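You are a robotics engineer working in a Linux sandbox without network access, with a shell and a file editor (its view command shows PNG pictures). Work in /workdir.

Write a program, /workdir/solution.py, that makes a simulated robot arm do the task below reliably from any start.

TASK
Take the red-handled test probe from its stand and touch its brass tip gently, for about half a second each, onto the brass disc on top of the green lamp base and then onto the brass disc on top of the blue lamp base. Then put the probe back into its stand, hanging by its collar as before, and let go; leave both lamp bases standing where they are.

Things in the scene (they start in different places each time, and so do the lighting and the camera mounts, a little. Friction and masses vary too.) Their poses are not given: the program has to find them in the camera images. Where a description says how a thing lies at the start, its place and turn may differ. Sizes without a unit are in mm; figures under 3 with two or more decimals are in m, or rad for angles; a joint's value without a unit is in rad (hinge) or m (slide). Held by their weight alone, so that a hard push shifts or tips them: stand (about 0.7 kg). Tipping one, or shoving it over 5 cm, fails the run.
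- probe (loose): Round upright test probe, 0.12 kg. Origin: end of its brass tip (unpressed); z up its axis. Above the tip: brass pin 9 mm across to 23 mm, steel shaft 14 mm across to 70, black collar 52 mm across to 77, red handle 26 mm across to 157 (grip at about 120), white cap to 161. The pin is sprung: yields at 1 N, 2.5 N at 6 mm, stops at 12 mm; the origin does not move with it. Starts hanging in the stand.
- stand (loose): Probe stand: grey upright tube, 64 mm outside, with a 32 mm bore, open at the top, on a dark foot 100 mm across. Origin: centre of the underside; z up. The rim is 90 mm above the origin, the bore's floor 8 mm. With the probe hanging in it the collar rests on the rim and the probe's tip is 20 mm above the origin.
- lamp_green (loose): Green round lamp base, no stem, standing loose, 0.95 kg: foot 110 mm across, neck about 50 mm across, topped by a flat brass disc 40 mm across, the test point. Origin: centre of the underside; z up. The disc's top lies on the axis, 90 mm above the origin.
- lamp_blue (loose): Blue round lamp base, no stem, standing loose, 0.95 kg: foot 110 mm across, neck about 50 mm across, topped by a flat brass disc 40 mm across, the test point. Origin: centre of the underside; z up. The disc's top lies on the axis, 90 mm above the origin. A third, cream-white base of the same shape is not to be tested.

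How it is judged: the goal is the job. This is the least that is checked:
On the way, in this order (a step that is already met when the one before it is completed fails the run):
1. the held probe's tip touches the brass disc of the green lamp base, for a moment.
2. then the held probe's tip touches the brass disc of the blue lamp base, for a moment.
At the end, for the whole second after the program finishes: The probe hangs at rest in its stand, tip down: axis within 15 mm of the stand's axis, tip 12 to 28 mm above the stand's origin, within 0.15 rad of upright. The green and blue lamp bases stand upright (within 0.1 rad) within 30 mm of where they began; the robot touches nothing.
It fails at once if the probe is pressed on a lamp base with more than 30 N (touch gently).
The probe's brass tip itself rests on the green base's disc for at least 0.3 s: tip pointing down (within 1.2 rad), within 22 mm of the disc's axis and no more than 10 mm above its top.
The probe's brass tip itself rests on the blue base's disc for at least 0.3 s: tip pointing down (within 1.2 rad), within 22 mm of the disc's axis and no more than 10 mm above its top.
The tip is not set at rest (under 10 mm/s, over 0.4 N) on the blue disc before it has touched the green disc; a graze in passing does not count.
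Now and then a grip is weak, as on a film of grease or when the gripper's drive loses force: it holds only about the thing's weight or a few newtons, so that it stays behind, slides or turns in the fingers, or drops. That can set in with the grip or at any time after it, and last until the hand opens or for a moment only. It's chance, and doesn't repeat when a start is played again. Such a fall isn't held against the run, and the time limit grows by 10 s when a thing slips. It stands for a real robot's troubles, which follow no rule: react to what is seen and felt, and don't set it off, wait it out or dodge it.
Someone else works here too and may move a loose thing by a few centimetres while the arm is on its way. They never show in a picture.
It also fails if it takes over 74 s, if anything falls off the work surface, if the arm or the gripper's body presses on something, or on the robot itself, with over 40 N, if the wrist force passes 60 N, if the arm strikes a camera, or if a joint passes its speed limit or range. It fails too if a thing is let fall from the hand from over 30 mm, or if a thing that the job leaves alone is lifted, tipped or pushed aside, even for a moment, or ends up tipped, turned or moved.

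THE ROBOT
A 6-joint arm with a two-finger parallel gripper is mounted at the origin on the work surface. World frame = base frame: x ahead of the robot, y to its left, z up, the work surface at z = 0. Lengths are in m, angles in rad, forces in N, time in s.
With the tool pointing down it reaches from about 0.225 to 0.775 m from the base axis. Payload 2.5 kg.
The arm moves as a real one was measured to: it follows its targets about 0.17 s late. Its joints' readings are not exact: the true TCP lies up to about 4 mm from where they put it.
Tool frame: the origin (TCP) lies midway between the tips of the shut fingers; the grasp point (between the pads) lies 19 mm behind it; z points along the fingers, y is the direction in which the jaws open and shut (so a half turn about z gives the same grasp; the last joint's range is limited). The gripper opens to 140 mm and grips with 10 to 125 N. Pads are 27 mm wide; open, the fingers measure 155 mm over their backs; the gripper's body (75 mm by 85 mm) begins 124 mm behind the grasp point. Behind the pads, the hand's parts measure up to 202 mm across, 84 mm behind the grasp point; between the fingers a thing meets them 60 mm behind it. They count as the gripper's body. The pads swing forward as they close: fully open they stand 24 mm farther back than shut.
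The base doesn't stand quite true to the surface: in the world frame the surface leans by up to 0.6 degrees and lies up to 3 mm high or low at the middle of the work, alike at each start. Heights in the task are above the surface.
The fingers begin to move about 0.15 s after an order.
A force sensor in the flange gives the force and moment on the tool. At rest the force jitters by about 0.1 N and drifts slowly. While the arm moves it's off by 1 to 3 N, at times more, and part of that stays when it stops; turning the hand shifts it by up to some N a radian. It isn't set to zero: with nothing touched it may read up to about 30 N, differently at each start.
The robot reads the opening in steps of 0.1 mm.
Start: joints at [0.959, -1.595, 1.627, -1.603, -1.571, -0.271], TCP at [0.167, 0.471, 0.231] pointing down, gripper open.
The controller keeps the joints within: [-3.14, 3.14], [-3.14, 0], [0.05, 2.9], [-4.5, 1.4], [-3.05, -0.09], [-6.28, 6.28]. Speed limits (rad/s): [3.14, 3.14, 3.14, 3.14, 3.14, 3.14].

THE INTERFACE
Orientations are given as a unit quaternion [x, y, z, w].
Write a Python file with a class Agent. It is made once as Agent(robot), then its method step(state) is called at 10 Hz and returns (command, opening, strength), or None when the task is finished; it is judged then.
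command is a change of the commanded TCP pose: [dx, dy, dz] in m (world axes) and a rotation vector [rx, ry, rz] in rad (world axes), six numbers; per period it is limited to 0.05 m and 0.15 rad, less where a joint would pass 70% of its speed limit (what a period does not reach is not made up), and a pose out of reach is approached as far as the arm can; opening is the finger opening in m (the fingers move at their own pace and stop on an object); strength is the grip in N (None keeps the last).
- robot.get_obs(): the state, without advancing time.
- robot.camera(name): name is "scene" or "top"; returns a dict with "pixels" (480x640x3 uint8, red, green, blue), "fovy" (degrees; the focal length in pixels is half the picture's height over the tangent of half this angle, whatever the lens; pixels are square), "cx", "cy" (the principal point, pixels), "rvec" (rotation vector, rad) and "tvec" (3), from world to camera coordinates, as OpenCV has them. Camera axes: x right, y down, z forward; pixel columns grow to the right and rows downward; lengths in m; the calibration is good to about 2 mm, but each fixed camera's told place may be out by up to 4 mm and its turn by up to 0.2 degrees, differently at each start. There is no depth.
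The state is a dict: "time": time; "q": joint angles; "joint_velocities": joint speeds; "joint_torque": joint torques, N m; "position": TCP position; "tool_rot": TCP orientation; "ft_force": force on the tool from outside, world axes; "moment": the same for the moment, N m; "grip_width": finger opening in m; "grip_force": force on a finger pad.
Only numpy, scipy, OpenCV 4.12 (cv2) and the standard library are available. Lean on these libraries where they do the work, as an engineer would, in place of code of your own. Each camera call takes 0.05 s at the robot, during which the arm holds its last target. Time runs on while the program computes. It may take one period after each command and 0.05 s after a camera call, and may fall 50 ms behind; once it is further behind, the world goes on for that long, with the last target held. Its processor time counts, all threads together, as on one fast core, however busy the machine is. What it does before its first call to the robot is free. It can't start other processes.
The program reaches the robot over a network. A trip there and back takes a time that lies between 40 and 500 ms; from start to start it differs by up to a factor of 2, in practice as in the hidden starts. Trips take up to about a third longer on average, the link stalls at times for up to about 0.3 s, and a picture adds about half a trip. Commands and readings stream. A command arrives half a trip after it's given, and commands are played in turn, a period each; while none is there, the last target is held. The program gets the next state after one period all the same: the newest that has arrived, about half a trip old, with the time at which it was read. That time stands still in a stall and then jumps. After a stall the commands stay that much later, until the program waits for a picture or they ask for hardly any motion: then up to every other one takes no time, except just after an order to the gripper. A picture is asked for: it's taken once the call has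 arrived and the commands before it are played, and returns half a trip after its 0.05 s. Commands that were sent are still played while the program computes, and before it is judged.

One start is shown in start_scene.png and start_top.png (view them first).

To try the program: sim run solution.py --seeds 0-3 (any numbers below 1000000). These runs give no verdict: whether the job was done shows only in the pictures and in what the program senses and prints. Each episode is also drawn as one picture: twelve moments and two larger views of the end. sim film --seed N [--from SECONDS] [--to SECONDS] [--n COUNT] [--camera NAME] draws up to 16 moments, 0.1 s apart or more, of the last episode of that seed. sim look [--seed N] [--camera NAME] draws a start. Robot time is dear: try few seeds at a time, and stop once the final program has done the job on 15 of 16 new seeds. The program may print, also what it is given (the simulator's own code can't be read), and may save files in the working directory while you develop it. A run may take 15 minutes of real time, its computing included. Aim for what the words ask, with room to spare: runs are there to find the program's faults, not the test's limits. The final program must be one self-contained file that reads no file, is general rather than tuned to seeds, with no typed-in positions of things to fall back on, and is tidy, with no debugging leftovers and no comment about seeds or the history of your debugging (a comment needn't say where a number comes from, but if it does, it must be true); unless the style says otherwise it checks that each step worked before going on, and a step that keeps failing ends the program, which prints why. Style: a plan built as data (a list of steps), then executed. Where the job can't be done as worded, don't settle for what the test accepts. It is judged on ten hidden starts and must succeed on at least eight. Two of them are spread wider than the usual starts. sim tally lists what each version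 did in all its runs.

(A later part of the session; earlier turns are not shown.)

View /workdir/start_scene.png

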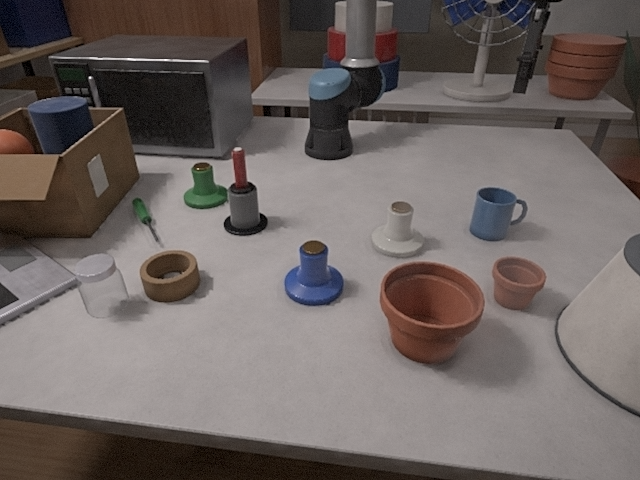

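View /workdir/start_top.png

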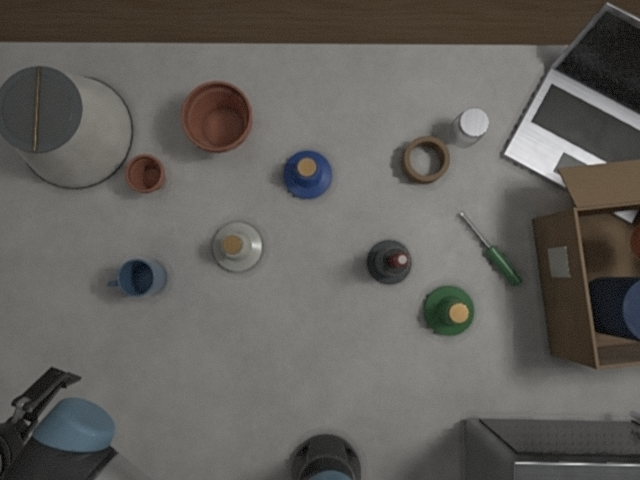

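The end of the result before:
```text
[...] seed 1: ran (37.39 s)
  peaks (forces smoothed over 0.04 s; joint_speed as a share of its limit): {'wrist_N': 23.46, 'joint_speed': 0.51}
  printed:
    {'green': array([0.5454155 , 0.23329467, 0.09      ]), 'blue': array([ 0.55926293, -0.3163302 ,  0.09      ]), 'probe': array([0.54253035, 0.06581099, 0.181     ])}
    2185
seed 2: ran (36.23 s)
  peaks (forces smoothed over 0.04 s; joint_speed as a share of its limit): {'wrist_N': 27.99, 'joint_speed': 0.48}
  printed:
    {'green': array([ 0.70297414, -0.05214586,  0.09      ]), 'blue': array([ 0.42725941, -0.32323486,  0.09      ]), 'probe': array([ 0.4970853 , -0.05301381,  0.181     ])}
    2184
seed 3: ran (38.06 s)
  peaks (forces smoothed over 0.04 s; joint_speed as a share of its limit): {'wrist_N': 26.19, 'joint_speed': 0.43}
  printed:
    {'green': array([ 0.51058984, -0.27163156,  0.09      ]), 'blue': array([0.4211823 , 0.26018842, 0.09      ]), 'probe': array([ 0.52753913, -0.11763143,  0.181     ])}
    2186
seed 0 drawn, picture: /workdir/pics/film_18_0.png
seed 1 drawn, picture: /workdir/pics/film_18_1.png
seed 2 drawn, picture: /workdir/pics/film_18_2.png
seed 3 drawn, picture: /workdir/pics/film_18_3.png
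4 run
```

```bash
cd /workdir; python3 -c "import matplotlib; print(matplotlib.__version__)"; cat > show.py <<'E'
import pickle,sys,numpy as np
np.set_printoptions(precision=2,suppress=True,linewidth=200)
log,pics=pickle.load(open(sys.argv[1],'rb'))
f0=log[0]['ft_force']; m0=log[0]['moment']
for l in log: print('%5.2f %-10s'%(l['time'],l['tag']),(l['position']*1e3).round(1),((l['cmd']-l['position'])*1e3).round(1),l['ft_force']-f0,(l['moment']-m0)*10,'%.1f %.1f'%(l['grip_width']*1e3,l['grip_force']))
E
python3 show.py logs/e2183.pkl
```

View /workdir/pics/film_18_0.png

```text
 0.00 go         [167.1 471.3 231.2] [ 1.4 -2.6 -0. ] [0. 0. 0.] [0. 0. 0.] 140.0 0.0
 0.47 go         [167.1 471.3 231.2] [ 5.6 -9.9 -0.1] [-0.2   0.05  0.18] [-0.02  0.05  0.06] 140.0 0.0
 0.58 go         [167.2 471.1 231.2] [ 12.1 -21.5  -0.3] [-0.51  0.54 -0.56] [ 0.3   0.12 -0.  ] 140.0 0.0
 0.68 go         [168.1 469.5 231.2] [ 20.  -35.5  -0.5] [-1.11  0.95 -0.43] [1.04 0.46 0.05] 132.1 0.0
 0.78 go         [170.6 465.1 231.1] [ 28.3 -50.2  -0.6] [-1.66  1.5  -0.23] [1.24 0.83 0.2 ] 109.3 0.0
 0.89 go         [175.9 455.8 231. ] [ 35.3 -62.9  -0.8] [-0.6   0.5  -1.16] [ 0.75  0.44 -0.12] 81.4 0.0
 0.97 go         [180.8 447.3 230.9] [ 44.4 -79.   -1.1] [-1.05  1.21 -0.55] [ 1.22  0.65 -0.12] 80.0 0.0
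 1.08 go         [189.8 431.6 230.8] [ 50.3 -89.9  -1.3] [-0.57  1.65  0.02] [ 0.87  0.64 -0.02] 80.0 0.0
 1.18 go         [200.6 413.  230.6] [ 55.5 -99.5  -1.5] [ 0.5   0.65 -0.3 ] [ 0.76  0.33 -0.08] 80.0 0.0
 1.28 go         [213.1 391.3 230.4] [  59.5 -107.1   -1.7] [-0.69  0.69  0.19] [ 0.49  0.34 -0.01] 80.0 0.0
 1.37 go         [224.6 371.2 230.1] [  64.9 -117.1   -1.8] [ 0.39  2.69 -1.1 ] [ 0.4   0.03 -0.26] 80.0 0.0
 1.48 go         [242.1 340.6 229.7] [  64.5 -116.8   -1.8] [1.21 0.36 0.19] [ 0.02  0.05 -0.2 ] 80.0 0.0
 1.59 go         [259.4 310.3 229.3] [  64.1 -116.5   -1.8] [1.12 0.94 0.43] [ 0.    0.03 -0.13] 80.0 0.0
 1.68 go         [274.6 283.6 228.9] [  65.5 -119.2   -1.8] [ 1.31 -0.53 -0.41] [-0.37 -0.08 -0.04] 80.0 0.0
 1.78 go         [291.4 254.  228.5] [  64.6 -117.8   -1.7] [ 0.07 -0.19 -0.29] [-0.39 -0.23 -0.16] 80.0 0.0
 1.88 go         [306.9 226.5 228. ] [  64.1 -117.    -1.7] [ 2.92 -1.19 -0.31] [-0.73 -0.53 -0.18] 80.0 0.0
 1.98 go         [325.1 194.4 227.6] [  59.7 -109.4   -1.6] [ 3.19 -2.16 -0.42] [-1.02 -0.73 -0.16] 80.0 0.0
 2.09 go         [342.7 162.9 227.1] [  54.5 -100.    -1.3] [ 3.27 -1.81 -0.8 ] [-1.2  -0.52 -0.08] 80.0 0.0
 2.18 go         [357.  137.4 226.8] [ 51.  -93.5  -1.3] [ 2.37 -2.07 -0.28] [-1.39 -0.76 -0.16] 80.0 0.0
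 2.28 go         [371.7 111.  226.5] [ 45.1 -82.7  -1.2] [ 4.57 -1.34  0.2 ] [-1.3  -0.81 -0.01] 80.0 0.0
 2.38 go         [385.2  86.6 226.1] [ 38.2 -70.   -1. ] [ 3.18 -3.46 -1.12] [-1.68 -0.79 -0.14] 80.0 0.0
 2.48 go         [397.2  64.7 225.8] [ 30.3 -55.5  -0.8] [ 3.56 -4.15 -0.97] [-2.28 -0.91 -0.1 ] 80.0 0.0
 2.58 go         [407.6  45.8 225.6] [ 21.4 -39.2  -0.6] [ 4.37 -3.6  -0.09] [-2.12 -1.02 -0.06] 80.0 0.0
 2.69 go         [416.7  29.2 225.3] [ 12.3 -22.6  -0.3] [ 3.55 -4.4  -0.56] [-2.64 -0.84 -0.06] 80.0 0.0
 2.77 go         [422.   19.6 225.2] [  7.  -12.9  -0.2] [ 4.53 -3.91 -1.31] [-2.42 -0.77  0.13] 80.0 0.0
 2.87 go         [425.8  12.5 225. ] [ 3.2 -5.8 -0. ] [ 3.8  -5.02  0.  ] [-2.49 -0.78  0.11] 80.0 0.0
 2.98 go         [428.1   8.3 225. ] [ 0.9 -1.6  0. ] [ 4.36 -3.98 -0.04] [-1.96 -0.8  -0.08] 80.0 0.0
 3.08 desc       [428.7   7.1 225. ] [ 0.3 -0.5 -4.4] [ 4.88 -3.73 -0.65] [-1.89 -0.85 -0.11] 80.0 0.0
 3.63 desc       [429.    6.7 225. ] [ -0.    0.  -16.2] [ 4.14 -3.93 -0.79] [-1.88 -0.53 -0.08] 80.0 0.0
 3.72 desc       [429.    6.6 224.8] [ -0.    0.  -32.7] [ 4.26 -3.73 -0.31] [-1.65 -0.57  0.03] 80.0 0.0
 3.83 desc       [429.1   6.6 221.4] [ -0.1   0.  -48.4] [ 4.25 -4.74  1.21] [-1.79 -0.6  -0.05] 80.0 0.0
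 3.92 desc       [429.3   6.6 214.2] [ -0.3   0.1 -60.3] [ 3.34 -3.79  0.7 ] [-1.74 -0.41 -0.03] 80.0 0.0
 4.03 desc       [429.4   6.5 201.1] [ -0.4   0.1 -63.9] [ 3.9  -3.25  0.82] [-1.43 -0.52  0.07] 80.0 0.0
 4.10 desc       [429.4   6.5 188.8] [ -0.4   0.1 -63.3] [ 4.29 -5.08  0.35] [-1.9  -0.51 -0.01] 80.0 0.0
 4.22 desc       [429.4   6.5 167.9] [ -0.4   0.1 -46.9] [ 5.05 -4.86  0.77] [-1.76 -0.68 -0.27] 80.0 0.0
 4.33 desc       [429.3   6.6 149.7] [ -0.3   0.1 -28.7] [ 2.93 -4.2  -0.67] [-1.78 -0.43 -0.07] 80.0 0.0
 4.43 desc       [429.1   6.6 134.7] [ -0.1   0.  -13.7] [ 3.84 -3.7  -0.59] [-1.54 -0.63 -0.2 ] 80.0 0.0
 4.53 desc       [428.9   6.7 126.2] [ 0.1 -0.  -5.2] [ 4.14 -4.   -0.75] [-1.88 -0.65 -0.08] 80.0 0.0
 4.62 desc       [428.9   6.7 123. ] [ 0. -0. -2.] [ 3.48 -4.67 -0.23] [-1.68 -0.53  0.17] 80.0 0.0
 4.71 close      [428.9   6.7 121.7] [ 0.  -0.  -0.7] [ 3.71 -4.36  0.34] [-1.73 -0.65 -0.12] 80.0 0.0
 5.24 close      [429.    6.7 121. ] [-0.  0. -0.] [ 3.57 -4.31  0.07] [-1.86 -0.39  0.09] 80.0 0.0
 5.34 close      [429.    6.7 121. ] [-0.  0. -0.] [ 3.79 -4.53  0.25] [-1.81 -0.43 -0.06] 80.0 0.0
 5.44 close      [429.    6.7 121. ] [-0.  0. -0.] [ 3.3  -4.17  0.27] [-1.81 -0.43  0.03] 72.0 0.0
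 5.53 close      [429.    6.7 121. ] [-0.  0. -0.] [ 3.74 -4.47 -0.44] [-1.79 -0.33  0.16] 49.3 0.0
 5.63 close      [429.    6.7 121. ] [-0. -0. -0.] [ 3.23 -6.08  1.17] [-12.01  -0.11   0.09] 25.0 35.8
 5.73 close      [429.    6.6 121.1] [-0.   0.1 -0.1] [ 3.9  -4.59  1.15] [-2.99 -0.25  0.04] 24.9 38.9
 5.84 close      [429.    6.6 121.1] [-0.   0.1 -0.1] [ 4.21 -4.79  0.7 ] [-3.05 -0.26 -0.04] 24.9 38.9
 5.95 close      [429.    6.6 121.1] [-0.   0.1 -0.1] [ 3.95 -4.63  0.51] [-3.01 -0.32 -0.06] 24.9 38.9
 6.03 close      [429.    6.6 121.1] [-0.   0.1 -0.1] [ 3.95 -4.48  0.69] [-3.05 -0.37 -0.07] 24.9 38.9
 6.13 close      [429.    6.6 121.1] [-0.   0.1 -0.1] [ 3.72 -4.6   0.66] [-2.97 -0.28 -0.05] 24.9 38.9
 6.24 close      [429.    6.6 121.1] [-0.   0.1 -0.1] [ 3.6  -3.99  0.38] [-3.15 -0.49 -0.09] 24.9 38.9
 6.33 close      [429.    6.6 121.1] [-0.   0.1 -0.1] [ 3.86 -4.95  0.66] [-3.04 -0.49 -0.09] 24.9 38.9
 6.43 close      [429.    6.6 121.1] [-0.   0.1 -0.1] [ 3.73 -4.63  0.71] [-3.1  -0.43  0.05] 24.9 38.9
 6.54 close      [429.    6.6 121.1] [-0.   0.1 -0.1] [ 3.8  -4.37  0.66] [-3.03 -0.25  0.02] 24.9 38.9
 6.64 lift       [429.    6.6 121.1] [-0.   0.1  4.4] [ 3.99 -4.73  0.81] [-3.   -0.3   0.03] 24.9 38.9
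 7.19 lift       [429.    6.6 121.1] [-0.   0.1 16.2] [ 4.04 -4.56  0.75] [-3.08 -0.41  0.13] 24.9 38.9
 7.30 lift       [428.9   6.7 121.3] [ 0.1 -0.  33.1] [ 3.94 -4.56 -2.  ] [-1.84 -0.43  0.08] 24.9 38.9
 7.39 lift       [428.8   6.7 123.8] [ 0.2 -0.1 51. ] [ 3.97 -4.29 -1.98] [-1.94 -0.49 -0.13] 24.9 39.0
 7.47 lift       [428.8   6.7 129.8] [ 0.2 -0.  66.4] [ 4.52 -4.05 -2.97] [-1.88 -0.9  -0.11] 24.9 39.0
 7.59 lift       [428.9   6.7 143.9] [ 0.  -0.  72.6] [ 4.21 -4.07 -3.22] [-1.83 -0.52 -0.16] 24.9 39.0
 7.69 lift       [429.2   6.6 161.1] [-0.2  0.1 72.6] [ 3.89 -3.73 -2.04] [-1.89 -0.55 -0.  ] 24.9 39.0
 7.79 lift       [429.4   6.5 180.9] [-0.4  0.1 64.7] [ 4.21 -3.62 -1.94] [-1.7  -0.61  0.02] 24.9 39.0
 7.88 lift       [429.5   6.5 199.6] [-0.5  0.1 50.4] [ 3.87 -3.99 -0.77] [-1.81 -0.38  0.07] 24.9 39.0
 7.99 lift       [429.5   6.5 219.9] [-0.5  0.2 30.1] [ 3.1  -5.06 -1.53] [-1.9  -0.79  0.01] 24.9 39.0
 8.10 lift       [429.4   6.5 235.9] [-0.4  0.1 14.1] [ 4.57 -3.65 -0.49] [-1.87 -0.58 -0.03] 24.9 39.0
 8.19 lift       [429.3   6.6 244.1] [-0.3  0.1  5.9] [ 4.14 -4.09 -0.62] [-2.08 -0.49 -0.02] 24.9 39.0
 8.28 lift       [429.1   6.6 247.9] [-0.1  0.   2.1] [ 3.8  -4.36 -1.41] [-1.74 -0.32 -0.09] 24.9 39.0
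 8.38 gogreen    [429.    6.6 249.2] [ 1.9 -1.2  0.8] [ 3.91 -4.76 -2.  ] [-1.82 -0.35  0.12] 24.9 39.0
 8.92 gogreen    [428.9   6.7 249.9] [ 7.7 -4.7  0.1] [ 3.73 -4.59 -1.65] [-1.83 -0.52  0.16] 24.9 39.0
 8.99 gogreen    [429.    6.6 249.9] [ 16.5 -10.    0.1] [ 3.66 -4.35 -1.25] [-1.84 -0.14 -0.22] 24.9 39.0
 9.11 gogreen    [430.3   5.9 249.9] [ 26.9 -16.4   0.1] [ 2.87 -4.45 -1.88] [-1.55  0.14  0.02] 24.9 39.0
 9.20 gogreen    [433.6   3.9 250. ] [ 37.8 -23.    0. ] [ 3.37 -4.36 -1.58] [-1.27  0.49  0.04] 24.9 39.0
 9.30 gogreen    [440.2  -0.1 250.1] [ 47.5 -29.   -0.1] [ 3.24 -3.81 -1.99] [-1.11  0.35 -0.16] 24.9 39.0
 9.40 gogreen    [449.7  -5.9 250.1] [ 55.8 -34.1  -0.1] [ 2.09 -3.68 -0.9 ] [-1.17  0.41  0.04] 24.9 39.0
 9.45 gogreen    [455.5  -9.4 250.2] [ 69.  -42.1  -0.2] [ 3.4  -3.03 -0.84] [-1.25 -0.09 -0.14] 24.9 39.0
 9.60 gogreen    [475.8 -21.7 250.2] [ 68.7 -41.9  -0.2] [ 5.74 -4.58 -0.14] [-2.72 -2.68  0.16] 24.9 39.0
 9.70 gogreen    [486.8 -28.5 250.1] [ 77.9 -47.6  -0.1] [ 2.78 -1.89 -1.85] [-0.6   0.55 -0.08] 24.9 39.0
 9.81 gogreen    [503.  -38.2 250.3] [ 82.1 -50.2  -0.3] [ 2.53 -2.19 -1.21] [-0.7   0.01 -0.06] 24.9 39.0
 9.89 gogreen    [517.7 -47.2 250.4] [ 87.2 -53.3  -0.4] [ 0.79 -1.79 -1.47] [-0.58 -0.06  0.14] 24.9 39.0
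10.01 gogreen    [540.1 -60.8 250.5] [ 83.9 -51.3  -0.5] [ 0.93  0.21 -3.01] [-0.58 -0.2  -0.07] 24.9 39.0
10.11 gogreen    [560.1 -73.  250.5] [ 81.7 -50.   -0.5] [ 1.64 -0.89 -1.5 ] [-0.36 -0.2   0.12] 24.9 39.0
10.22 gogreen    [581.9 -86.3 250.5] [ 76.1 -46.6  -0.5] [ 0.12 -0.05 -1.68] [-0.48 -0.47 -0.02] 24.9 39.0
10.32 gogreen    [601.7 -98.4 250.5] [ 70.5 -43.2  -0.5] [ 0.35 -1.08 -1.54] [-0.27 -0.25  0.12] 24.9 39.0
10.41 gogreen    [ 619.2 -109.   250.4] [ 64.8 -39.6  -0.4] [-0.95  0.71 -0.97] [-0.22 -0.39  0.15] 24.9 39.0
10.49 gogreen    [ 634.3 -118.2  250.4] [ 58.6 -35.8  -0.4] [-0.05 -0.83 -1.66] [-0.19 -0.31  0.09] 24.9 39.0
10.60 gogreen    [ 652.3 -129.3  250.3] [ 46.2 -28.2  -0.3] [ 0.07 -0.35 -1.  ] [-0.15 -0.23  0.01] 24.9 39.0
10.71 gogreen    [ 668.1 -138.9  250.2] [ 32.4 -19.8  -0.2] [-1.22 -0.57 -0.38] [ 0.06 -0.05  0.06] 24.9 39.0
10.80 gogreen    [ 679.3 -145.8  250. ] [ 21.2 -12.9  -3. ] [-2.17 -0.76 -1.41] [-0.09 -0.35  0.01] 24.9 39.0
10.91 gogreen    [ 689.6 -152.1  249.9] [ 10.9  -6.6 -10.1] [-0.49 -0.15 -1.9 ] [ 0.23 -0.2   0.08] 24.9 39.0
11.02 gogreen    [ 696.1 -156.1  249.7] [  4.4  -2.6 -18.5] [-1.55 -0.26 -1.62] [-0.15 -0.27 -0.  ] 24.9 39.0
11.10 gogreen    [ 698.7 -157.7  249.2] [  1.8  -1.  -25.2] [-2.32 -0.76 -1.61] [ 0.05 -0.06  0.13] 24.9 39.0
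11.21 gogreen    [ 700.  -158.4  246.2] [  0.5  -0.3 -25.2] [-2.55  0.72 -1.5 ] [0.37 0.38 0.15] 24.9 39.0
11.31 gogreen    [ 700.4 -158.7  240.4] [  0.1  -0.1 -19.4] [-2.5  -0.12 -1.04] [ 0.4   0.38 -0.  ] 24.9 39.0
11.42 gogreen    [ 700.5 -158.7  232.4] [  0.   -0.  -11.4] [-2.12 -0.8  -1.98] [ 0.31  0.33 -0.  ] 24.9 39.0
11.51 gogreen    [ 700.4 -158.7  226.5] [ 0.1 -0.  -5.5] [-2.01  0.32 -2.28] [0.4  0.41 0.05] 24.9 39.0
11.61 gogreen    [ 700.4 -158.6  222.7] [ 0.1 -0.1 -1.7] [-2.51  0.24 -1.24] [0.51 0.56 0.03] 24.9 39.0
11.71 touchgreen [ 700.4 -158.7  221.4] [ 0.1 -0.  -3.5] [-1.98  0.26 -0.81] [ 0.6   0.33 -0.08] 24.9 39.0
12.27 touchgreen [ 700.4 -158.7  220.8] [ 0.1 -0.  -9.8] [-1.79 -0.43 -1.14] [ 0.31  0.25 -0.08] 24.9 39.0
12.37 touchgreen [ 700.5 -158.7  220.7] [  0.   -0.  -16.6] [-1.42  0.21 -0.75] [ 0.29  0.23 -0.18] 24.9 39.0
12.47 touchgreen [ 700.5 -158.7  218.8] [  0.    0.  -17.8] [-1.97  0.83 -0.56] [ 0.38  0.41 -0.  ] 24.9 39.0
12.57 touchgreen [ 700.5 -158.7  214.5] [ -0.   -0.  -13.5] [-1.87  1.22 -1.08] [0.51 0.4  0.08] 24.9 39.0
12.67 touchgreen [ 700.5 -158.7  209.1] [ 0.  -0.  -8.1] [-2.63 -0.18 -1.6 ] [ 0.36  0.52 -0.01] 24.9 39.0
12.78 touchgreen [ 700.4 -158.7  204. ] [ 0.1 -0.  -3. ] [-1.92  0.87 -1.84] [0.51 0.17 0.08] 24.9 39.0
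12.87 touchgreen [ 700.4 -158.7  201.9] [ 0.1 -0.  -0.9] [-1.97  0.01 -1.13] [ 0.5   0.37 -0.07] 24.9 39.0
12.97 touchgreen [ 700.4 -158.7  201.1] [ 0.1 -0.  -0.1] [-1.8  -0.42 -0.62] [0.15 0.44 0.17] 24.9 39.0
13.07 touchgreen [ 700.4 -158.7  200.9] [ 0.1 -0.   0.1] [-1.33  0.05 -0.83] [ 0.18  0.2  -0.03] 24.9 39.0
13.17 touchgreen [ 700.4 -158.7  200.9] [ 0.1 -0.  -1. ] [-1.76  0.26 -0.6 ] [0.28 0.35 0.17] 24.9 39.0
13.28 touchgreen [ 700.4 -158.7  200.8] [ 0.1 -0.  -2.1] [-1.63 -0.14 -1.15] [0.13 0.37 0.05] 24.9 39.0
13.36 touchgreen [ 700.4 -158.7  200.8] [ 0.1 -0.  -3.2] [-1.86  0.13 -0.83] [ 0.32  0.47 -0.06] 24.9 39.0
13.45 touchgreen [ 700.5 -158.7  200.5] [ 0. -0. -4.] [-2.37  0.39 -0.44] [ 0.32  0.32 -0.05] 24.9 39.0
13.56 touchgreen [ 700.4 -158.7  199.5] [ 0.  -0.  -4.2] [-2.34  0.09 -0.81] [ 0.31  0.43 -0.02] 24.9 39.0
13.66 touchgreen [ 700.4 -158.7  198.4] [ 0.1 -0.  -4.2] [-1.81 -0.44 -1.06] [0.37 0.53 0.04] 24.9 39.0
13.77 touchgreen [ 700.4 -158.7  197.2] [ 0.1 -0.  -4.2] [-1.84  0.1  -0.93] [0.19 0.32 0.04] 24.9 39.0
13.84 touchgreen [ 700.4 -158.7  196.4] [ 0.1 -0.  -4.4] [-2.01 -0.07 -1.15] [0.32 0.37 0.05] 24.9 39.0
13.97 touchgreen [ 700.4 -158.7  194.9] [ 0.1 -0.  -4.1] [-3.15  0.43 -0.1 ] [ 0.54  0.74 -0.03] 24.9 39.0
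14.07 touchgreen [ 700.4 -158.7  193.7] [ 0.1 -0.  -4.1] [-2.18  0.63 -0.95] [0.56 0.57 0.15] 24.9 39.0
14.17 touchgreen [ 700.4 -158.7  192.7] [ 0.  -0.  -4.2] [-2.59  0.89  0.65] [0.61 1.58 0.01] 24.9 39.0
14.26 touchgreen [ 700.5 -158.7  191.8] [ 0.  -0.  -4.4] [-2.82  0.38  0.41] [0.81 1.86 0.1 ] 24.9 39.0
14.38 touchgreen [ 700.5 -158.7  190.5] [ 0.  -0.  -4.3] [-2.71  0.2   1.06] [ 0.63  2.11 -0.05] 24.9 39.1
14.46 touchgreen [ 700.5 -158.7  189.6] [ 0.   0.  -4.5] [-2.43 -0.21  0.88] [0.58 2.2  0.14] 24.9 39.1
14.57 touchgreen [ 700.5 -158.7  188.4] [ 0.   0.  -4.4] [-2.73 -0.24  1.66] [ 0.63  2.47 -0.02] 24.9 39.1
14.67 touchgreen [ 700.5 -158.7  187.3] [ 0.   0.  -3.3] [-2.57  0.03  1.5 ] [ 0.75  2.73 -0.04] 24.9 39.2
14.77 touchgreen [ 700.5 -158.7  186.2] [-0.   0.  -2.2] [-2.4   0.49  1.67] [0.85 2.94 0.  ] 24.9 39.2
14.87 touchgreen [ 700.5 -158.7  185.1] [ 0.   0.  -1.1] [-2.88  0.29  1.53] [0.79 2.75 0.13] 24.9 39.2
14.97 touchgreen [ 700.5 -158.7  184.5] [ 0.   0.  -0.5] [-2.69  0.07  2.19] [0.65 3.04 0.01] 24.9 39.2
15.07 touchgreen [ 700.5 -158.7  184.3] [-0.   0.  -0.3] [-2.76  0.37  2.  ] [0.68 3.1  0.11] 24.9 39.2
15.17 touchgreen [ 700.5 -158.7  184.2] [-0.   0.  -0.2] [-3.04  0.23  2.31] [ 0.76  3.36 -0.03] 24.9 39.2
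15.26 touchgreen [ 700.5 -158.7  184.2] [-0.   0.  -0.2] [-2.98  0.11  2.23] [ 0.73  3.49 -0.1 ] 24.9 39.2
15.37 touchgreen [ 700.5 -158.7  184.2] [-0.   0.  -0.2] [-3.02  0.43  1.96] [0.83 3.33 0.01] 24.9 39.2
15.46 up         [ 700.5 -158.7  184.2] [-0.   0.   3.4] [-2.52  0.25  2.56] [0.74 3.32 0.09] 24.9 39.2
15.99 up         [ 700.5 -158.7  184.2] [-0.   0.  12.9] [-2.98  0.02  2.32] [ 0.87  3.26 -0.02] 24.9 39.2
16.09 up         [ 700.5 -158.7  184.4] [ 0.   0.  25.6] [-2.63  0.26  2.  ] [0.72 2.75 0.18] 24.9 39.2
16.20 up         [ 700.4 -158.7  186.7] [ 0.  -0.  37.3] [-2.08 -0.34 -0.04] [0.29 0.77 0.14] 24.9 39.2
16.30 up         [ 700.5 -158.7  192.7] [ 0.  -0.  44.2] [-1.77 -0.58 -1.92] [ 0.38 -0.5   0.11] 24.9 39.1
16.39 up         [ 700.5 -158.7  201.7] [ 0.  -0.  44.7] [-2.76 -0.6  -2.39] [ 0.18  0.48 -0.03] 24.9 39.1
16.49 up         [ 700.6 -158.7  214.1] [-0.1  0.  35.9] [-1.95  0.35 -2.4 ] [0.37 0.27 0.09] 24.9 39.1
16.60 goblue     [ 700.7 -158.8  227.7] [-1.5  2.7 22.3] [-2.43  0.2  -1.04] [0.48 0.28 0.02] 24.9 39.1
16.70 goblue     [ 700.6 -158.8  237.6] [-5.  10.3 12.4] [-2.85  0.81 -1.75] [0.41 0.58 0.06] 24.9 39.1
16.81 goblue     [ 700.6 -158.6  245.2] [-10.7  22.2   4.8] [-1.99  0.35 -1.6 ] [ 0.17  0.05 -0.1 ] 24.9 39.1
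16.90 goblue     [ 700.  -157.6  248.2] [-17.7  37.3   1.8] [-0.76 -0.58 -1.29] [-0.77 -0.05  0.07] 24.9 39.1
16.99 goblue     [ 698.3 -154.1  249.2] [-25.2  53.3   0.8] [-1.28 -1.47 -1.33] [-0.86 -0.36 -0.03] 24.9 39.1
17.07 goblue     [ 695.3 -147.9  249.5] [-33.1  69.8   0.5] [-1.14 -0.45 -0.64] [-0.42 -0.2  -0.07] 24.9 39.1
< truncated lines 143-164 >
...4.1 318.9 244.6] [ -0.3   0.4 -23.6] [-3.09  0.22 -0.98] [ 0.5   0.67 -0.04] 24.9 39.1
19.39 goblue     [474.  319.1 238.6] [ -0.1   0.1 -17.6] [-2.21  0.27 -1.29] [0.31 0.74 0.09] 24.9 39.1
19.50 goblue     [473.9 319.2 230.6] [-0.   0.  -9.6] [-1.96  0.52 -1.33] [0.57 0.34 0.  ] 24.9 39.1
19.61 goblue     [473.8 319.2 224.6] [ 0.1  0.  -3.6] [-1.48  1.18 -1.83] [ 0.63  0.46 -0.01] 24.9 39.1
19.69 goblue     [473.8 319.2 222.3] [ 0.1  0.  -1.3] [-1.97  0.17 -0.91] [0.5  0.6  0.19] 24.9 39.1
19.80 touchblue  [473.8 319.2 221.3] [ 0.1  0.  -3.4] [-2.04  0.83 -0.69] [ 0.24  0.58 -0.1 ] 24.9 39.1
20.32 touchblue  [473.8 319.2 220.9] [ 0.1  0.  -9.9] [-2.06  0.26 -0.31] [ 0.46  0.65 -0.03] 24.9 39.1
20.43 touchblue  [473.9 319.3 220.6] [  0.    0.  -16.4] [-1.59  0.24 -0.47] [0.53 0.42 0.19] 24.9 39.1
20.53 touchblue  [473.9 319.3 218.3] [  0.   -0.  -17.3] [-1.49  0.13 -0.48] [0.19 0.58 0.03] 24.9 39.1
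20.62 touchblue  [473.9 319.3 213.9] [ -0.   -0.  -12.9] [-1.67  0.32 -1.54] [ 0.32  0.37 -0.08] 24.9 39.1
20.73 touchblue  [473.8 319.2 208. ] [ 0.1  0.  -7. ] [-2.29  0.69 -1.77] [ 0.51  0.5  -0.02] 24.9 39.1
20.80 touchblue  [473.8 319.2 204.5] [ 0.1  0.  -3.5] [-2.39 -0.   -1.21] [0.48 0.71 0.11] 24.9 39.1
20.92 touchblue  [473.8 319.2 201.8] [ 0.1  0.  -0.8] [-3.    0.31 -1.76] [0.34 0.8  0.05] 24.9 39.1
21.02 touchblue  [473.8 319.2 201.1] [ 0.1  0.  -0.1] [-2.49  0.58 -1.2 ] [0.54 0.66 0.15] 24.9 39.1
21.12 touchblue  [473.8 319.2 201. ] [0.1 0.  0. ] [-2.57  0.13 -1.16] [ 0.44  0.64 -0.09] 24.9 39.1
21.22 touchblue  [473.8 319.2 200.9] [ 0.1  0.  -1. ] [-1.97  0.06 -0.87] [ 0.56  0.6  -0.01] 24.9 39.1
21.31 touchblue  [473.8 319.2 200.9] [ 0.1  0.  -2.2] [-2.64  0.16 -1.39] [0.45 0.69 0.05] 24.9 39.1
21.43 touchblue  [473.8 319.2 200.8] [ 0.1  0.  -3.2] [-2.09  0.63 -1.  ] [0.45 0.73 0.04] 24.9 39.1
21.52 touchblue  [473.8 319.2 200.3] [ 0.   0.  -3.8] [-2.4   0.97 -1.24] [ 0.53  0.76 -0.03] 24.9 39.1
21.61 touchblue  [473.8 319.2 199.5] [ 0.1  0.  -4.2] [-2.32  0.48 -1.7 ] [0.45 0.51 0.  ] 24.9 39.1
21.73 touchblue  [473.8 319.2 198.3] [ 0.1  0.  -4.1] [-1.95  0.36 -1.12] [ 0.46  0.39 -0.01] 24.9 39.1
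21.82 touchblue  [473.8 319.2 197.2] [ 0.1  0.  -4.1] [-1.41  0.54 -1.21] [ 0.61  0.58 -0.14] 24.9 39.1
21.93 touchblue  [473.8 319.2 196. ] [ 0.1  0.  -4.1] [-2.    0.58 -0.52] [ 0.39  0.33 -0.04] 24.9 39.1
22.02 touchblue  [473.8 319.2 194.9] [ 0.1  0.  -4.1] [-2.11  0.52 -0.92] [0.6  0.74 0.07] 24.9 39.1
22.12 touchblue  [473.8 319.2 193.8] [ 0.1  0.  -4.1] [-2.23  0.19 -0.94] [0.51 0.48 0.05] 24.9 39.1
22.15 touchblue  [473.8 319.2 193.5] [ 0.1  0.  -5. ] [-2.48  0.6  -1.34] [ 0.42  0.55 -0.03] 24.9 39.1
22.15 touchblue  [473.8 319.2 193.5] [ 0.1  0.  -6.1] [-2.48  0.6  -1.34] [ 0.42  0.55 -0.03] 24.9 39.1
22.43 touchblue  [473.8 319.2 190.9] [ 0.1  0.  -4.7] [-1.59  0.79 -0.8 ] [ 0.62  0.56 -0.05] 24.9 39.1
22.51 touchblue  [473.8 319.2 190.7] [ 0.1  0.  -5.5] [-2.05  0.96 -0.76] [ 0.68  0.45 -0.12] 24.9 39.1
22.62 touchblue  [473.8 319.2 189.8] [ 0.   0.  -5.8] [-2.24 -0.01  0.01] [ 0.14  1.54 -0.13] 24.9 39.1
22.71 touchblue  [473.9 319.3 189. ] [ 0.  0. -5.] [-1.63  0.32  0.07] [-0.09  1.74  0.03] 24.9 39.1
22.82 touchblue  [473.9 319.3 187.8] [ 0.   0.  -3.8] [-2.05  1.42  0.09] [-0.02  1.93  0.03] 24.9 39.1
22.91 touchblue  [473.9 319.3 186.8] [ 0.  -0.  -2.8] [-2.59  0.87  1.07] [0.06 2.02 0.14] 24.9 39.1
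23.02 touchblue  [473.9 319.3 185.5] [ 0.   0.  -1.5] [-2.59 -0.04  1.47] [-0.47  2.43  0.09] 24.9 39.1
23.12 touchblue  [473.9 319.3 184.6] [ 0.   0.  -0.6] [-2.71 -0.46  2.01] [-0.39  2.17  0.04] 24.9 39.1
23.23 touchblue  [473.9 319.3 184.2] [ 0.  -0.  -0.2] [-3.01  0.35  1.5 ] [-0.32  2.7   0.11] 24.9 39.1
23.32 touchblue  [473.9 319.3 184.1] [ 0.  -0.  -0.1] [-3.   -0.04  1.47] [-0.36  2.63  0.09] 24.9 39.1
23.43 touchblue  [473.9 319.3 184.1] [ 0.  -0.  -0.1] [-2.65 -0.    1.59] [-0.39  2.91  0.08] 24.9 39.2
23.52 up         [473.9 319.3 184.1] [ 0.  -0.   3.6] [-2.82  0.04  1.82] [-0.37  2.72 -0.12] 24.9 39.2
24.06 up         [473.9 319.3 184.1] [ 0. -0. 13.] [-2.77 -0.23  1.48] [-0.55  2.84  0.02] 24.9 39.2
24.06 up         [473.9 319.3 184.1] [ 0.  -0.  25.9] [-2.77 -0.23  1.48] [-0.55  2.84  0.02] 24.9 39.2
24.32 up         [473.9 319.3 184.1] [ 0.  -0.  39.9] [-2.75  0.1   1.35] [-0.43  2.65  0.02] 24.9 39.2
24.43 up         [473.8 319.3 184.2] [ 0.   0.  52.8] [-2.44 -0.19  1.48] [-0.36  1.94  0.04] 24.9 39.2
24.50 up         [473.8 319.2 185.2] [ 0.1  0.  61.2] [-2.97 -0.17  0.17] [0.11 1.65 0.08] 24.9 39.2
24.62 up         [473.8 319.2 191.3] [ 0.1  0.  58.7] [-1.64  0.27 -2.21] [0.42 0.49 0.01] 24.9 39.1
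24.72 back       [473.8 319.2 199.8] [-0.2 -2.2 50.2] [-3.58 -0.25 -2.81] [0.37 0.72 0.11] 24.9 39.1
24.82 back       [473.9 319.3 213.1] [-1.3 -8.8 36.9] [-2.07  0.16 -3.37] [0.24 0.36 0.01] 24.9 39.1
24.92 back       [474.  319.3 225. ] [ -2.9 -19.   25. ] [-1.95  0.21 -1.89] [0.33 0.49 0.02] 24.9 39.1
25.02 back       [474.1 319.3 236.5] [ -4.9 -32.6  13.5] [-2.1  -0.36 -1.46] [ 0.21  0.31 -0.04] 24.9 39.1
25.12 back       [474.1 319.3 244.5] [ -7.2 -48.8   5.5] [-2.07  0.05 -1.55] [ 0.8   0.26 -0.  ] 24.9 39.1
25.22 back       [473.8 318.3 248.1] [ -9.6 -66.6   1.9] [-1.98  0.51 -1.27] [1.27 0.59 0.02] 24.9 39.1
25.31 back       [473.3 315.2 249.3] [-12.1 -84.    0.7] [-1.86  1.36 -0.88] [1.64 0.33 0.14] 24.9 39.1
25.42 back       [472.2 307.8 249.7] [-14.2 -98.6   0.3] [-1.38  2.02 -1.35] [ 1.57  0.27 -0.12] 24.9 39.1
25.50 back       [471.1 299.3 249.8] [ -16.3 -113.     0.2] [-1.23  1.47 -1.56] [ 1.31  0.44 -0.06] 24.9 39.1
25.61 back       [469.1 284.9 249.9] [ -17.6 -122.     0.1] [-0.44  0.71 -2.  ] [1.38 0.09 0.01] 24.9 39.1
25.72 back       [466.7 267.3 250. ] [ -18.6 -127.7    0. ] [-2.23  1.88 -1.16] [ 0.99  0.24 -0.04] 24.9 39.1
25.78 back       [465. 255. 250.] [ -20.2 -138.4   -0. ] [-0.17  1.78 -1.32] [ 0.74 -0.19 -0.14] 24.9 39.1
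25.78 back       [465. 255. 250.] [ -23.3 -160.3   -0. ] [-0.17  1.78 -1.32] [ 0.74 -0.19 -0.14] 24.9 39.1
26.02 back       [457.9 204.3 250.1] [ -19.2 -130.2   -0.1] [ 0.46  0.2  -1.57] [ 0.35 -0.28 -0.09] 24.9 39.0
26.11 back       [455.2 185.4 250.1] [ -19.2 -129.9   -0.1] [ 2.35 -0.92 -0.59] [ 0.09 -0.51  0.09] 24.9 39.0
26.21 back       [451.9 162.2 250.1] [ -18.3 -123.1   -0.1] [ 1.58 -1.08 -2.79] [-0.37 -0.57 -0.09] 24.9 39.0
26.31 back       [448.6 139.1 250.1] [ -16.9 -113.5   -0.1] [ 2.69 -1.18 -1.81] [-0.7  -0.52 -0.09] 24.9 39.0
26.42 back       [445.1 114.6 250. ] [-14.8 -99.2  -0. ] [ 3.71 -2.63 -1.23] [-1.14 -0.45 -0.1 ] 24.9 39.0
26.51 back       [442.2  94.8 250. ] [-12.9 -85.9  -0. ] [ 3.75 -1.19 -1.24] [-1.27 -0.58 -0.04] 24.9 39.0
26.62 back       [439.  73. 250.] [-10.  -66.3   0. ] [ 2.49 -1.91 -1.48] [-1.73 -0.56 -0.09] 24.9 39.0
26.72 back       [436.3  54.8 250. ] [ -7.3 -48.1  -3.6] [ 3.39 -3.45 -1.68] [-2.02 -0.63  0.06] 24.9 39.0
26.82 back       [433.9  39.  249.9] [ -4.9 -32.3 -12.3] [ 2.57 -4.06 -1.15] [-2.21 -0.43  0.07] 24.9 39.0
26.90 back       [432.3  28.  249.9] [ -3.3 -21.3 -22.6] [ 3.42 -3.87 -1.87] [-2.36 -0.46  0.02] 24.9 39.0
26.92 back       [432.   26.  249.9] [ -3.  -19.4 -31.3] [ 3.94 -3.46 -2.12] [-2.44 -0.44 -0.09] 24.9 39.0
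26.92 back       [432.   26.  249.9] [ -3.  -19.4 -34.9] [ 3.94 -3.46 -2.12] [-2.44 -0.44 -0.09] 24.9 39.0
27.23 back       [429.2   7.8 248.1] [ -0.2  -1.1 -33.1] [ 3.83 -3.61 -0.85] [-1.77 -0.42 -0.02] 24.9 39.0
27.32 back       [429.1   7.  243.5] [ -0.2  -0.3 -28.5] [ 4.5  -3.91 -1.38] [-1.81 -0.43 -0.06] 24.9 39.0
27.42 back       [429.1   6.7 235.5] [ -0.1  -0.1 -20.5] [ 4.05 -4.12 -0.16] [-1.62 -0.64 -0.03] 24.9 39.0
27.52 back       [429.    6.7 226.6] [ -0.   -0.  -11.6] [ 4.65 -3.46 -0.82] [-1.79 -0.7  -0.02] 24.9 39.0
27.62 insert     [428.9   6.7 219.8] [ 0.1 -0.  -5.2] [ 3.75 -3.65 -1.61] [-1.63 -0.59  0.09] 24.9 39.0
28.14 insert     [428.9   6.7 214.9] [ 0.1 -0.  -1.3] [ 3.52 -4.15 -1.2 ] [-1.63 -0.39 -0.24] 24.9 39.0
28.23 insert     [428.9   6.7 214.9] [ 0.1 -0.  -3. ] [ 3.53 -4.35 -1.  ] [-1.85 -0.47 -0.  ] 24.9 39.0
28.35 insert     [428.9   6.7 214.7] [ 0.1 -0.  -5.1] [ 3.58 -4.53 -1.01] [-1.83 -0.54 -0.05] 24.9 39.0
28.42 insert     [428.9   6.7 214.2] [ 0.  -0.  -7.5] [ 3.28 -4.02 -0.39] [-1.69 -0.59 -0.17] 24.9 39.0
28.42 insert     [428.9   6.7 214.2] [  0.   -0.  -10.7] [ 3.28 -4.02 -0.39] [-1.69 -0.59 -0.17] 24.9 39.0
28.42 insert     [428.9   6.7 214.2] [  0.   -0.  -14.4] [ 3.28 -4.02 -0.39] [-1.69 -0.59 -0.17] 24.9 39.0
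28.76 insert     [428.9   6.7 209.9] [  0.1  -0.  -14.1] [ 4.48 -3.56 -0.83] [-1.59 -0.74 -0.1 ] 24.9 39.0
28.85 insert     [429.    6.7 209.2] [  0.   -0.  -17.7] [ 4.39 -3.69 -1.13] [-1.45 -0.63  0.08] 24.9 39.0
28.95 insert     [429.    6.7 207.1] [  0.   -0.  -20.2] [ 4.38 -4.06 -0.7 ] [-1.81 -0.67 -0.  ] 24.9 39.0
29.04 insert     [428.9   6.7 204.4] [  0.1  -0.  -22.2] [ 4.11 -4.23 -1.3 ] [-1.88 -0.62 -0.13] 24.9 39.0
29.14 insert     [429.    6.7 201. ] [  0.   -0.  -23.7] [ 4.61 -4.98 -0.66] [-1.87 -0.54 -0.  ] 24.9 39.0
29.25 insert     [429.    6.7 196.9] [  0.   -0.  -24.4] [ 3.65 -4.39 -1.23] [-1.97 -0.63  0.02] 24.9 39.0
29.32 insert     [429.    6.7 193.8] [  0.   -0.  -26.2] [ 4.44 -4.83 -0.26] [-1.8  -0.36  0.02] 24.9 39.0
29.43 insert     [429.    6.7 189.4] [  0.   -0.  -26.6] [ 3.96 -4.25 -0.9 ] [-1.89 -0.57 -0.11] 24.9 39.0
29.55 insert     [429.    6.7 183.6] [  0.   -0.  -25.5] [ 3.5  -3.49 -1.46] [-1.65 -0.36  0.12] 24.9 39.0
29.65 insert     [429.    6.7 178.8] [  0.   -0.  -25.3] [ 4.42 -4.19 -2.3 ] [-1.76 -0.91 -0.02] 24.9 39.0
29.74 insert     [429.    6.7 174.4] [  0.   -0.  -25.2] [ 4.86 -3.48 -1.07] [-1.61 -0.81 -0.08] 24.9 39.0
29.86 insert     [429.    6.7 168.7] [  0.   -0.  -23.5] [ 4.38 -3.69 -0.86] [-1.59 -0.65  0.11] 24.9 39.0
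29.94 insert     [428.9   6.7 164.7] [  0.   -0.  -23.2] [ 4.18 -3.91 -1.37] [-1.77 -0.61 -0.02] 24.9 39.0
30.05 insert     [428.9   6.7 159.5] [  0.   -0.  -21.3] [ 4.64 -4.35 -1.31] [-2.   -0.61 -0.1 ] 24.9 39.0
30.15 insert     [428.9   6.7 154.9] [  0.1  -0.  -19.5] [ 3.81 -4.31 -0.49] [-1.55 -0.66 -0.17] 24.9 39.0
30.15 insert     [428.9   6.7 154.9] [  0.1  -0.  -21.8] [ 3.81 -4.31 -0.49] [-1.55 -0.66 -0.17] 24.9 39.0
30.34 insert     [428.9   6.7 146.8] [  0.1  -0.  -15.4] [ 4.7  -4.21 -1.42] [-1.78 -0.78 -0.11] 24.9 39.0
30.45 insert     [428.9   6.7 142.7] [  0.1  -0.  -12.4] [ 4.36 -4.39 -1.3 ] [-1.77 -0.84 -0.09] 24.9 39.0
30.55 insert     [428.9   6.7 139.3] [ 0.1 -0.  -9.3] [ 4.14 -5.16 -1.14] [-1.72 -0.66  0.01] 24.9 39.0
30.65 insert     [428.9   6.7 136.4] [ 0.1 -0.  -7.3] [ 4.05 -4.11 -1.12] [-1.74 -0.62  0.04] 24.9 39.0
30.75 insert     [428.9   6.7 134. ] [ 0.1 -0.  -5.8] [ 3.31 -3.69 -0.57] [-1.64 -0.37 -0.05] 24.9 39.0
30.85 insert     [428.9   6.7 132.1] [ 0.1 -0.  -4.9] [ 4.58 -3.95 -0.55] [-1.63 -0.8  -0.08] 24.9 39.0
30.93 insert     [428.9   6.7 131. ] [ 0.1 -0.  -4.7] [ 3.89 -4.39 -0.58] [-1.64 -0.47 -0.01] 24.9 39.0
31.04 insert     [428.9   6.7 130.1] [ 0.1 -0.  -4.7] [ 4.11 -4.67 -0.94] [-1.98 -0.6   0.03] 24.9 39.0
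31.15 insert     [428.9   6.7 129.2] [ 0.1 -0.  -4.7] [ 4.25 -4.59 -0.39] [-1.87 -0.76 -0.11] 24.9 39.0
31.25 insert     [428.9   6.7 128.4] [ 0.1 -0.  -4.8] [ 4.83 -4.33 -1.61] [-1.8 -0.7 -0.2] 24.9 39.0
31.36 insert     [428.9   6.7 127.4] [ 0.1 -0.  -4.7] [ 4.41 -4.39 -0.85] [-1.79 -0.68 -0.23] 24.9 39.0
31.45 insert     [428.9   6.7 126.5] [ 0.1 -0.  -4.8] [ 4.4  -4.5  -0.81] [-1.82 -0.54 -0.21] 24.9 39.0
31.55 insert     [428.9   6.7 125.6] [ 0.1 -0.  -4.8] [ 4.13 -4.47 -0.69] [-1.85 -0.56 -0.03] 24.9 39.0
31.65 insert     [428.9   6.7 124.7] [ 0.1 -0.  -4.8] [ 3.98 -4.64 -0.78] [-1.9  -0.53  0.08] 24.9 39.0
31.74 insert     [428.9   6.7 123.9] [ 0.1 -0.  -4.9] [ 4.05 -4.08 -0.7 ] [-1.74 -0.62 -0.14] 24.9 39.0
31.82 insert     [428.9   6.7 123.2] [ 0.1 -0.  -4.2] [ 4.45 -4.28 -0.45] [-1.78 -0.52 -0.06] 24.9 39.0
31.82 insert     [428.9   6.7 123.2] [ 0.1 -0.  -4.2] [ 4.45 -4.28 -0.45] [-1.78 -0.52 -0.06] 24.9 39.0
32.06 insert     [428.9   6.7 121. ] [ 0. -0. -2.] [ 2.91 -2.82  7.11] [ 0.55  3.98 -0.3 ] 24.9 39.7
32.15 insert     [429.5   6.5 120.8] [-0.5  0.1 -1.8] [ 1.72 -2.87 17.41] [ 0.63  9.76 -0.26] 24.9 40.6
32.25 insert     [429.8   6.4 120.7] [-0.9  0.3 -1.7] [-0.59 -2.25 25.88] [ 2.51 18.13 -0.03] 24.9 41.3
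32.34 insert     [430.    6.4 120.7] [-1.   0.3 -1.7] [-1.54 -2.17 28.6 ] [ 3.15 21.19 -0.1 ] 24.9 41.6
32.45 open       [430.    6.3 120.7] [-1.   0.3 -1.7] [-1.68 -2.1  29.17] [ 3.52 22.1  -0.15] 24.9 41.7
33.03 open       [430.    6.3 120.7] [-1.   0.3 -1.7] [-2.17 -2.24 30.04] [ 3.55 22.79 -0.11] 24.9 41.7
33.12 open       [430.    6.3 120.7] [-1.   0.3 -1.7] [-1.95 -1.81 30.16] [ 3.47 22.89 -0.15] 24.9 41.7
33.23 open       [429.4   6.6 119.8] [-0.4  0.1 -0.8] [ 4.45 -4.   -0.65] [-1.61 -0.07 -0.03] 34.8 0.0
33.32 open       [429.    6.7 119.1] [-0.  -0.  -0.1] [ 4.32 -4.59  0.37] [-1.62 -0.5  -0.04] 57.6 0.0
33.42 open       [429.    6.7 119. ] [-0.  0. -0.] [ 4.44 -4.3   0.01] [-1.67 -0.64 -0.05] 79.4 0.0
33.52 open       [429.    6.7 119. ] [-0.  0.  0.] [ 4.47 -4.17 -0.29] [-1.74 -0.66 -0.05] 80.0 0.0
33.62 open       [429.    6.7 119. ] [-0.  0.  0.] [ 3.97 -3.61  0.01] [-1.73 -0.64 -0.06] 80.0 0.0
33.73 open       [429.    6.7 119. ] [-0.  0.  0.] [ 4.21 -3.98  0.56] [-1.78 -0.57 -0.11] 80.0 0.0
33.83 open       [429.    6.7 119. ] [-0.  0.  0.] [ 4.49 -4.09  0.17] [-1.6  -0.69 -0.04] 80.0 0.0
33.92 open       [429.    6.7 119. ] [-0.   0.   4.5] [ 4.3  -3.78  0.37] [-1.74 -0.5  -0.03] 80.0 0.0
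34.02 open       [429.    6.7 119. ] [-0.   0.  16.5] [ 3.98 -4.3  -0.13] [-1.67 -0.53 -0.06] 80.0 0.0
34.11 open       [429.    6.7 119. ] [ 0.  -0.  33.9] [ 3.97 -3.81 -0.01] [-1.74 -0.64 -0.05] 80.0 0.0
34.22 open       [428.9   6.7 120.9] [ 0.1 -0.  52.7] [ 3.56 -4.46 -1.49] [-1.79 -0.66  0.04] 80.0 0.0
34.33 open       [428.9   6.7 128.2] [ 0.1 -0.  67.2] [ 4.26 -4.39 -2.5 ] [-1.73 -0.4   0.06] 80.0 0.0
34.39 open       [429.    6.7 136.1] [ 0. -0. 80.] [ 3.38 -4.73 -1.88] [-2.06 -0.55 -0.01] 80.0 0.0
34.39 open       [429.    6.7 136.1] [ 0.  -0.  97.4] [ 3.38 -4.73 -1.88] [-2.06 -0.55 -0.01] 80.0 0.0
34.62 open       [429.5   6.5 176.2] [-0.5  0.2 69.3] [ 3.32 -4.34  0.79] [-1.76 -0.46 -0.08] 80.0 0.0
34.72 open       [429.4   6.5 191.1] [-0.4  0.1 58.9] [ 4.58 -4.5  -0.89] [-1.88 -0.74 -0.12] 80.0 0.0
34.83 open       [429.3   6.5 208.9] [-0.3  0.1 41.1] [ 3.99 -3.52 -0.6 ] [-1.88 -0.5  -0.02] 80.0 0.0
34.92 open       [429.4   6.5 225.6] [-0.4  0.1 24.4] [ 4.56 -4.07 -0.5 ] [-1.96 -0.59  0.02] 80.0 0.0
35.03 open       [429.4   6.5 239.5] [-0.4  0.1 10.5] [ 4.21 -4.12 -0.62] [-1.8  -0.39 -0.06] 80.0 0.0
35.12 open       [429.3   6.6 246. ] [-0.3  0.1  4. ] [ 4.59 -4.61 -0.48] [-1.64 -0.61  0.08] 80.0 0.0
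35.23 open       [429.1   6.6 248.8] [-0.1  0.   1.2] [ 4.04 -4.5  -0.57] [-1.88 -0.34 -0.1 ] 80.0 0.0
Traceback (most recent call last):
  File "<string>", line 1, in <module>
    import matplotlib; print(matplotlib.__version__)
    ^^^^^^^^^^^^^^^^^
ModuleNotFoundError: No module named 'matplotlib'
```

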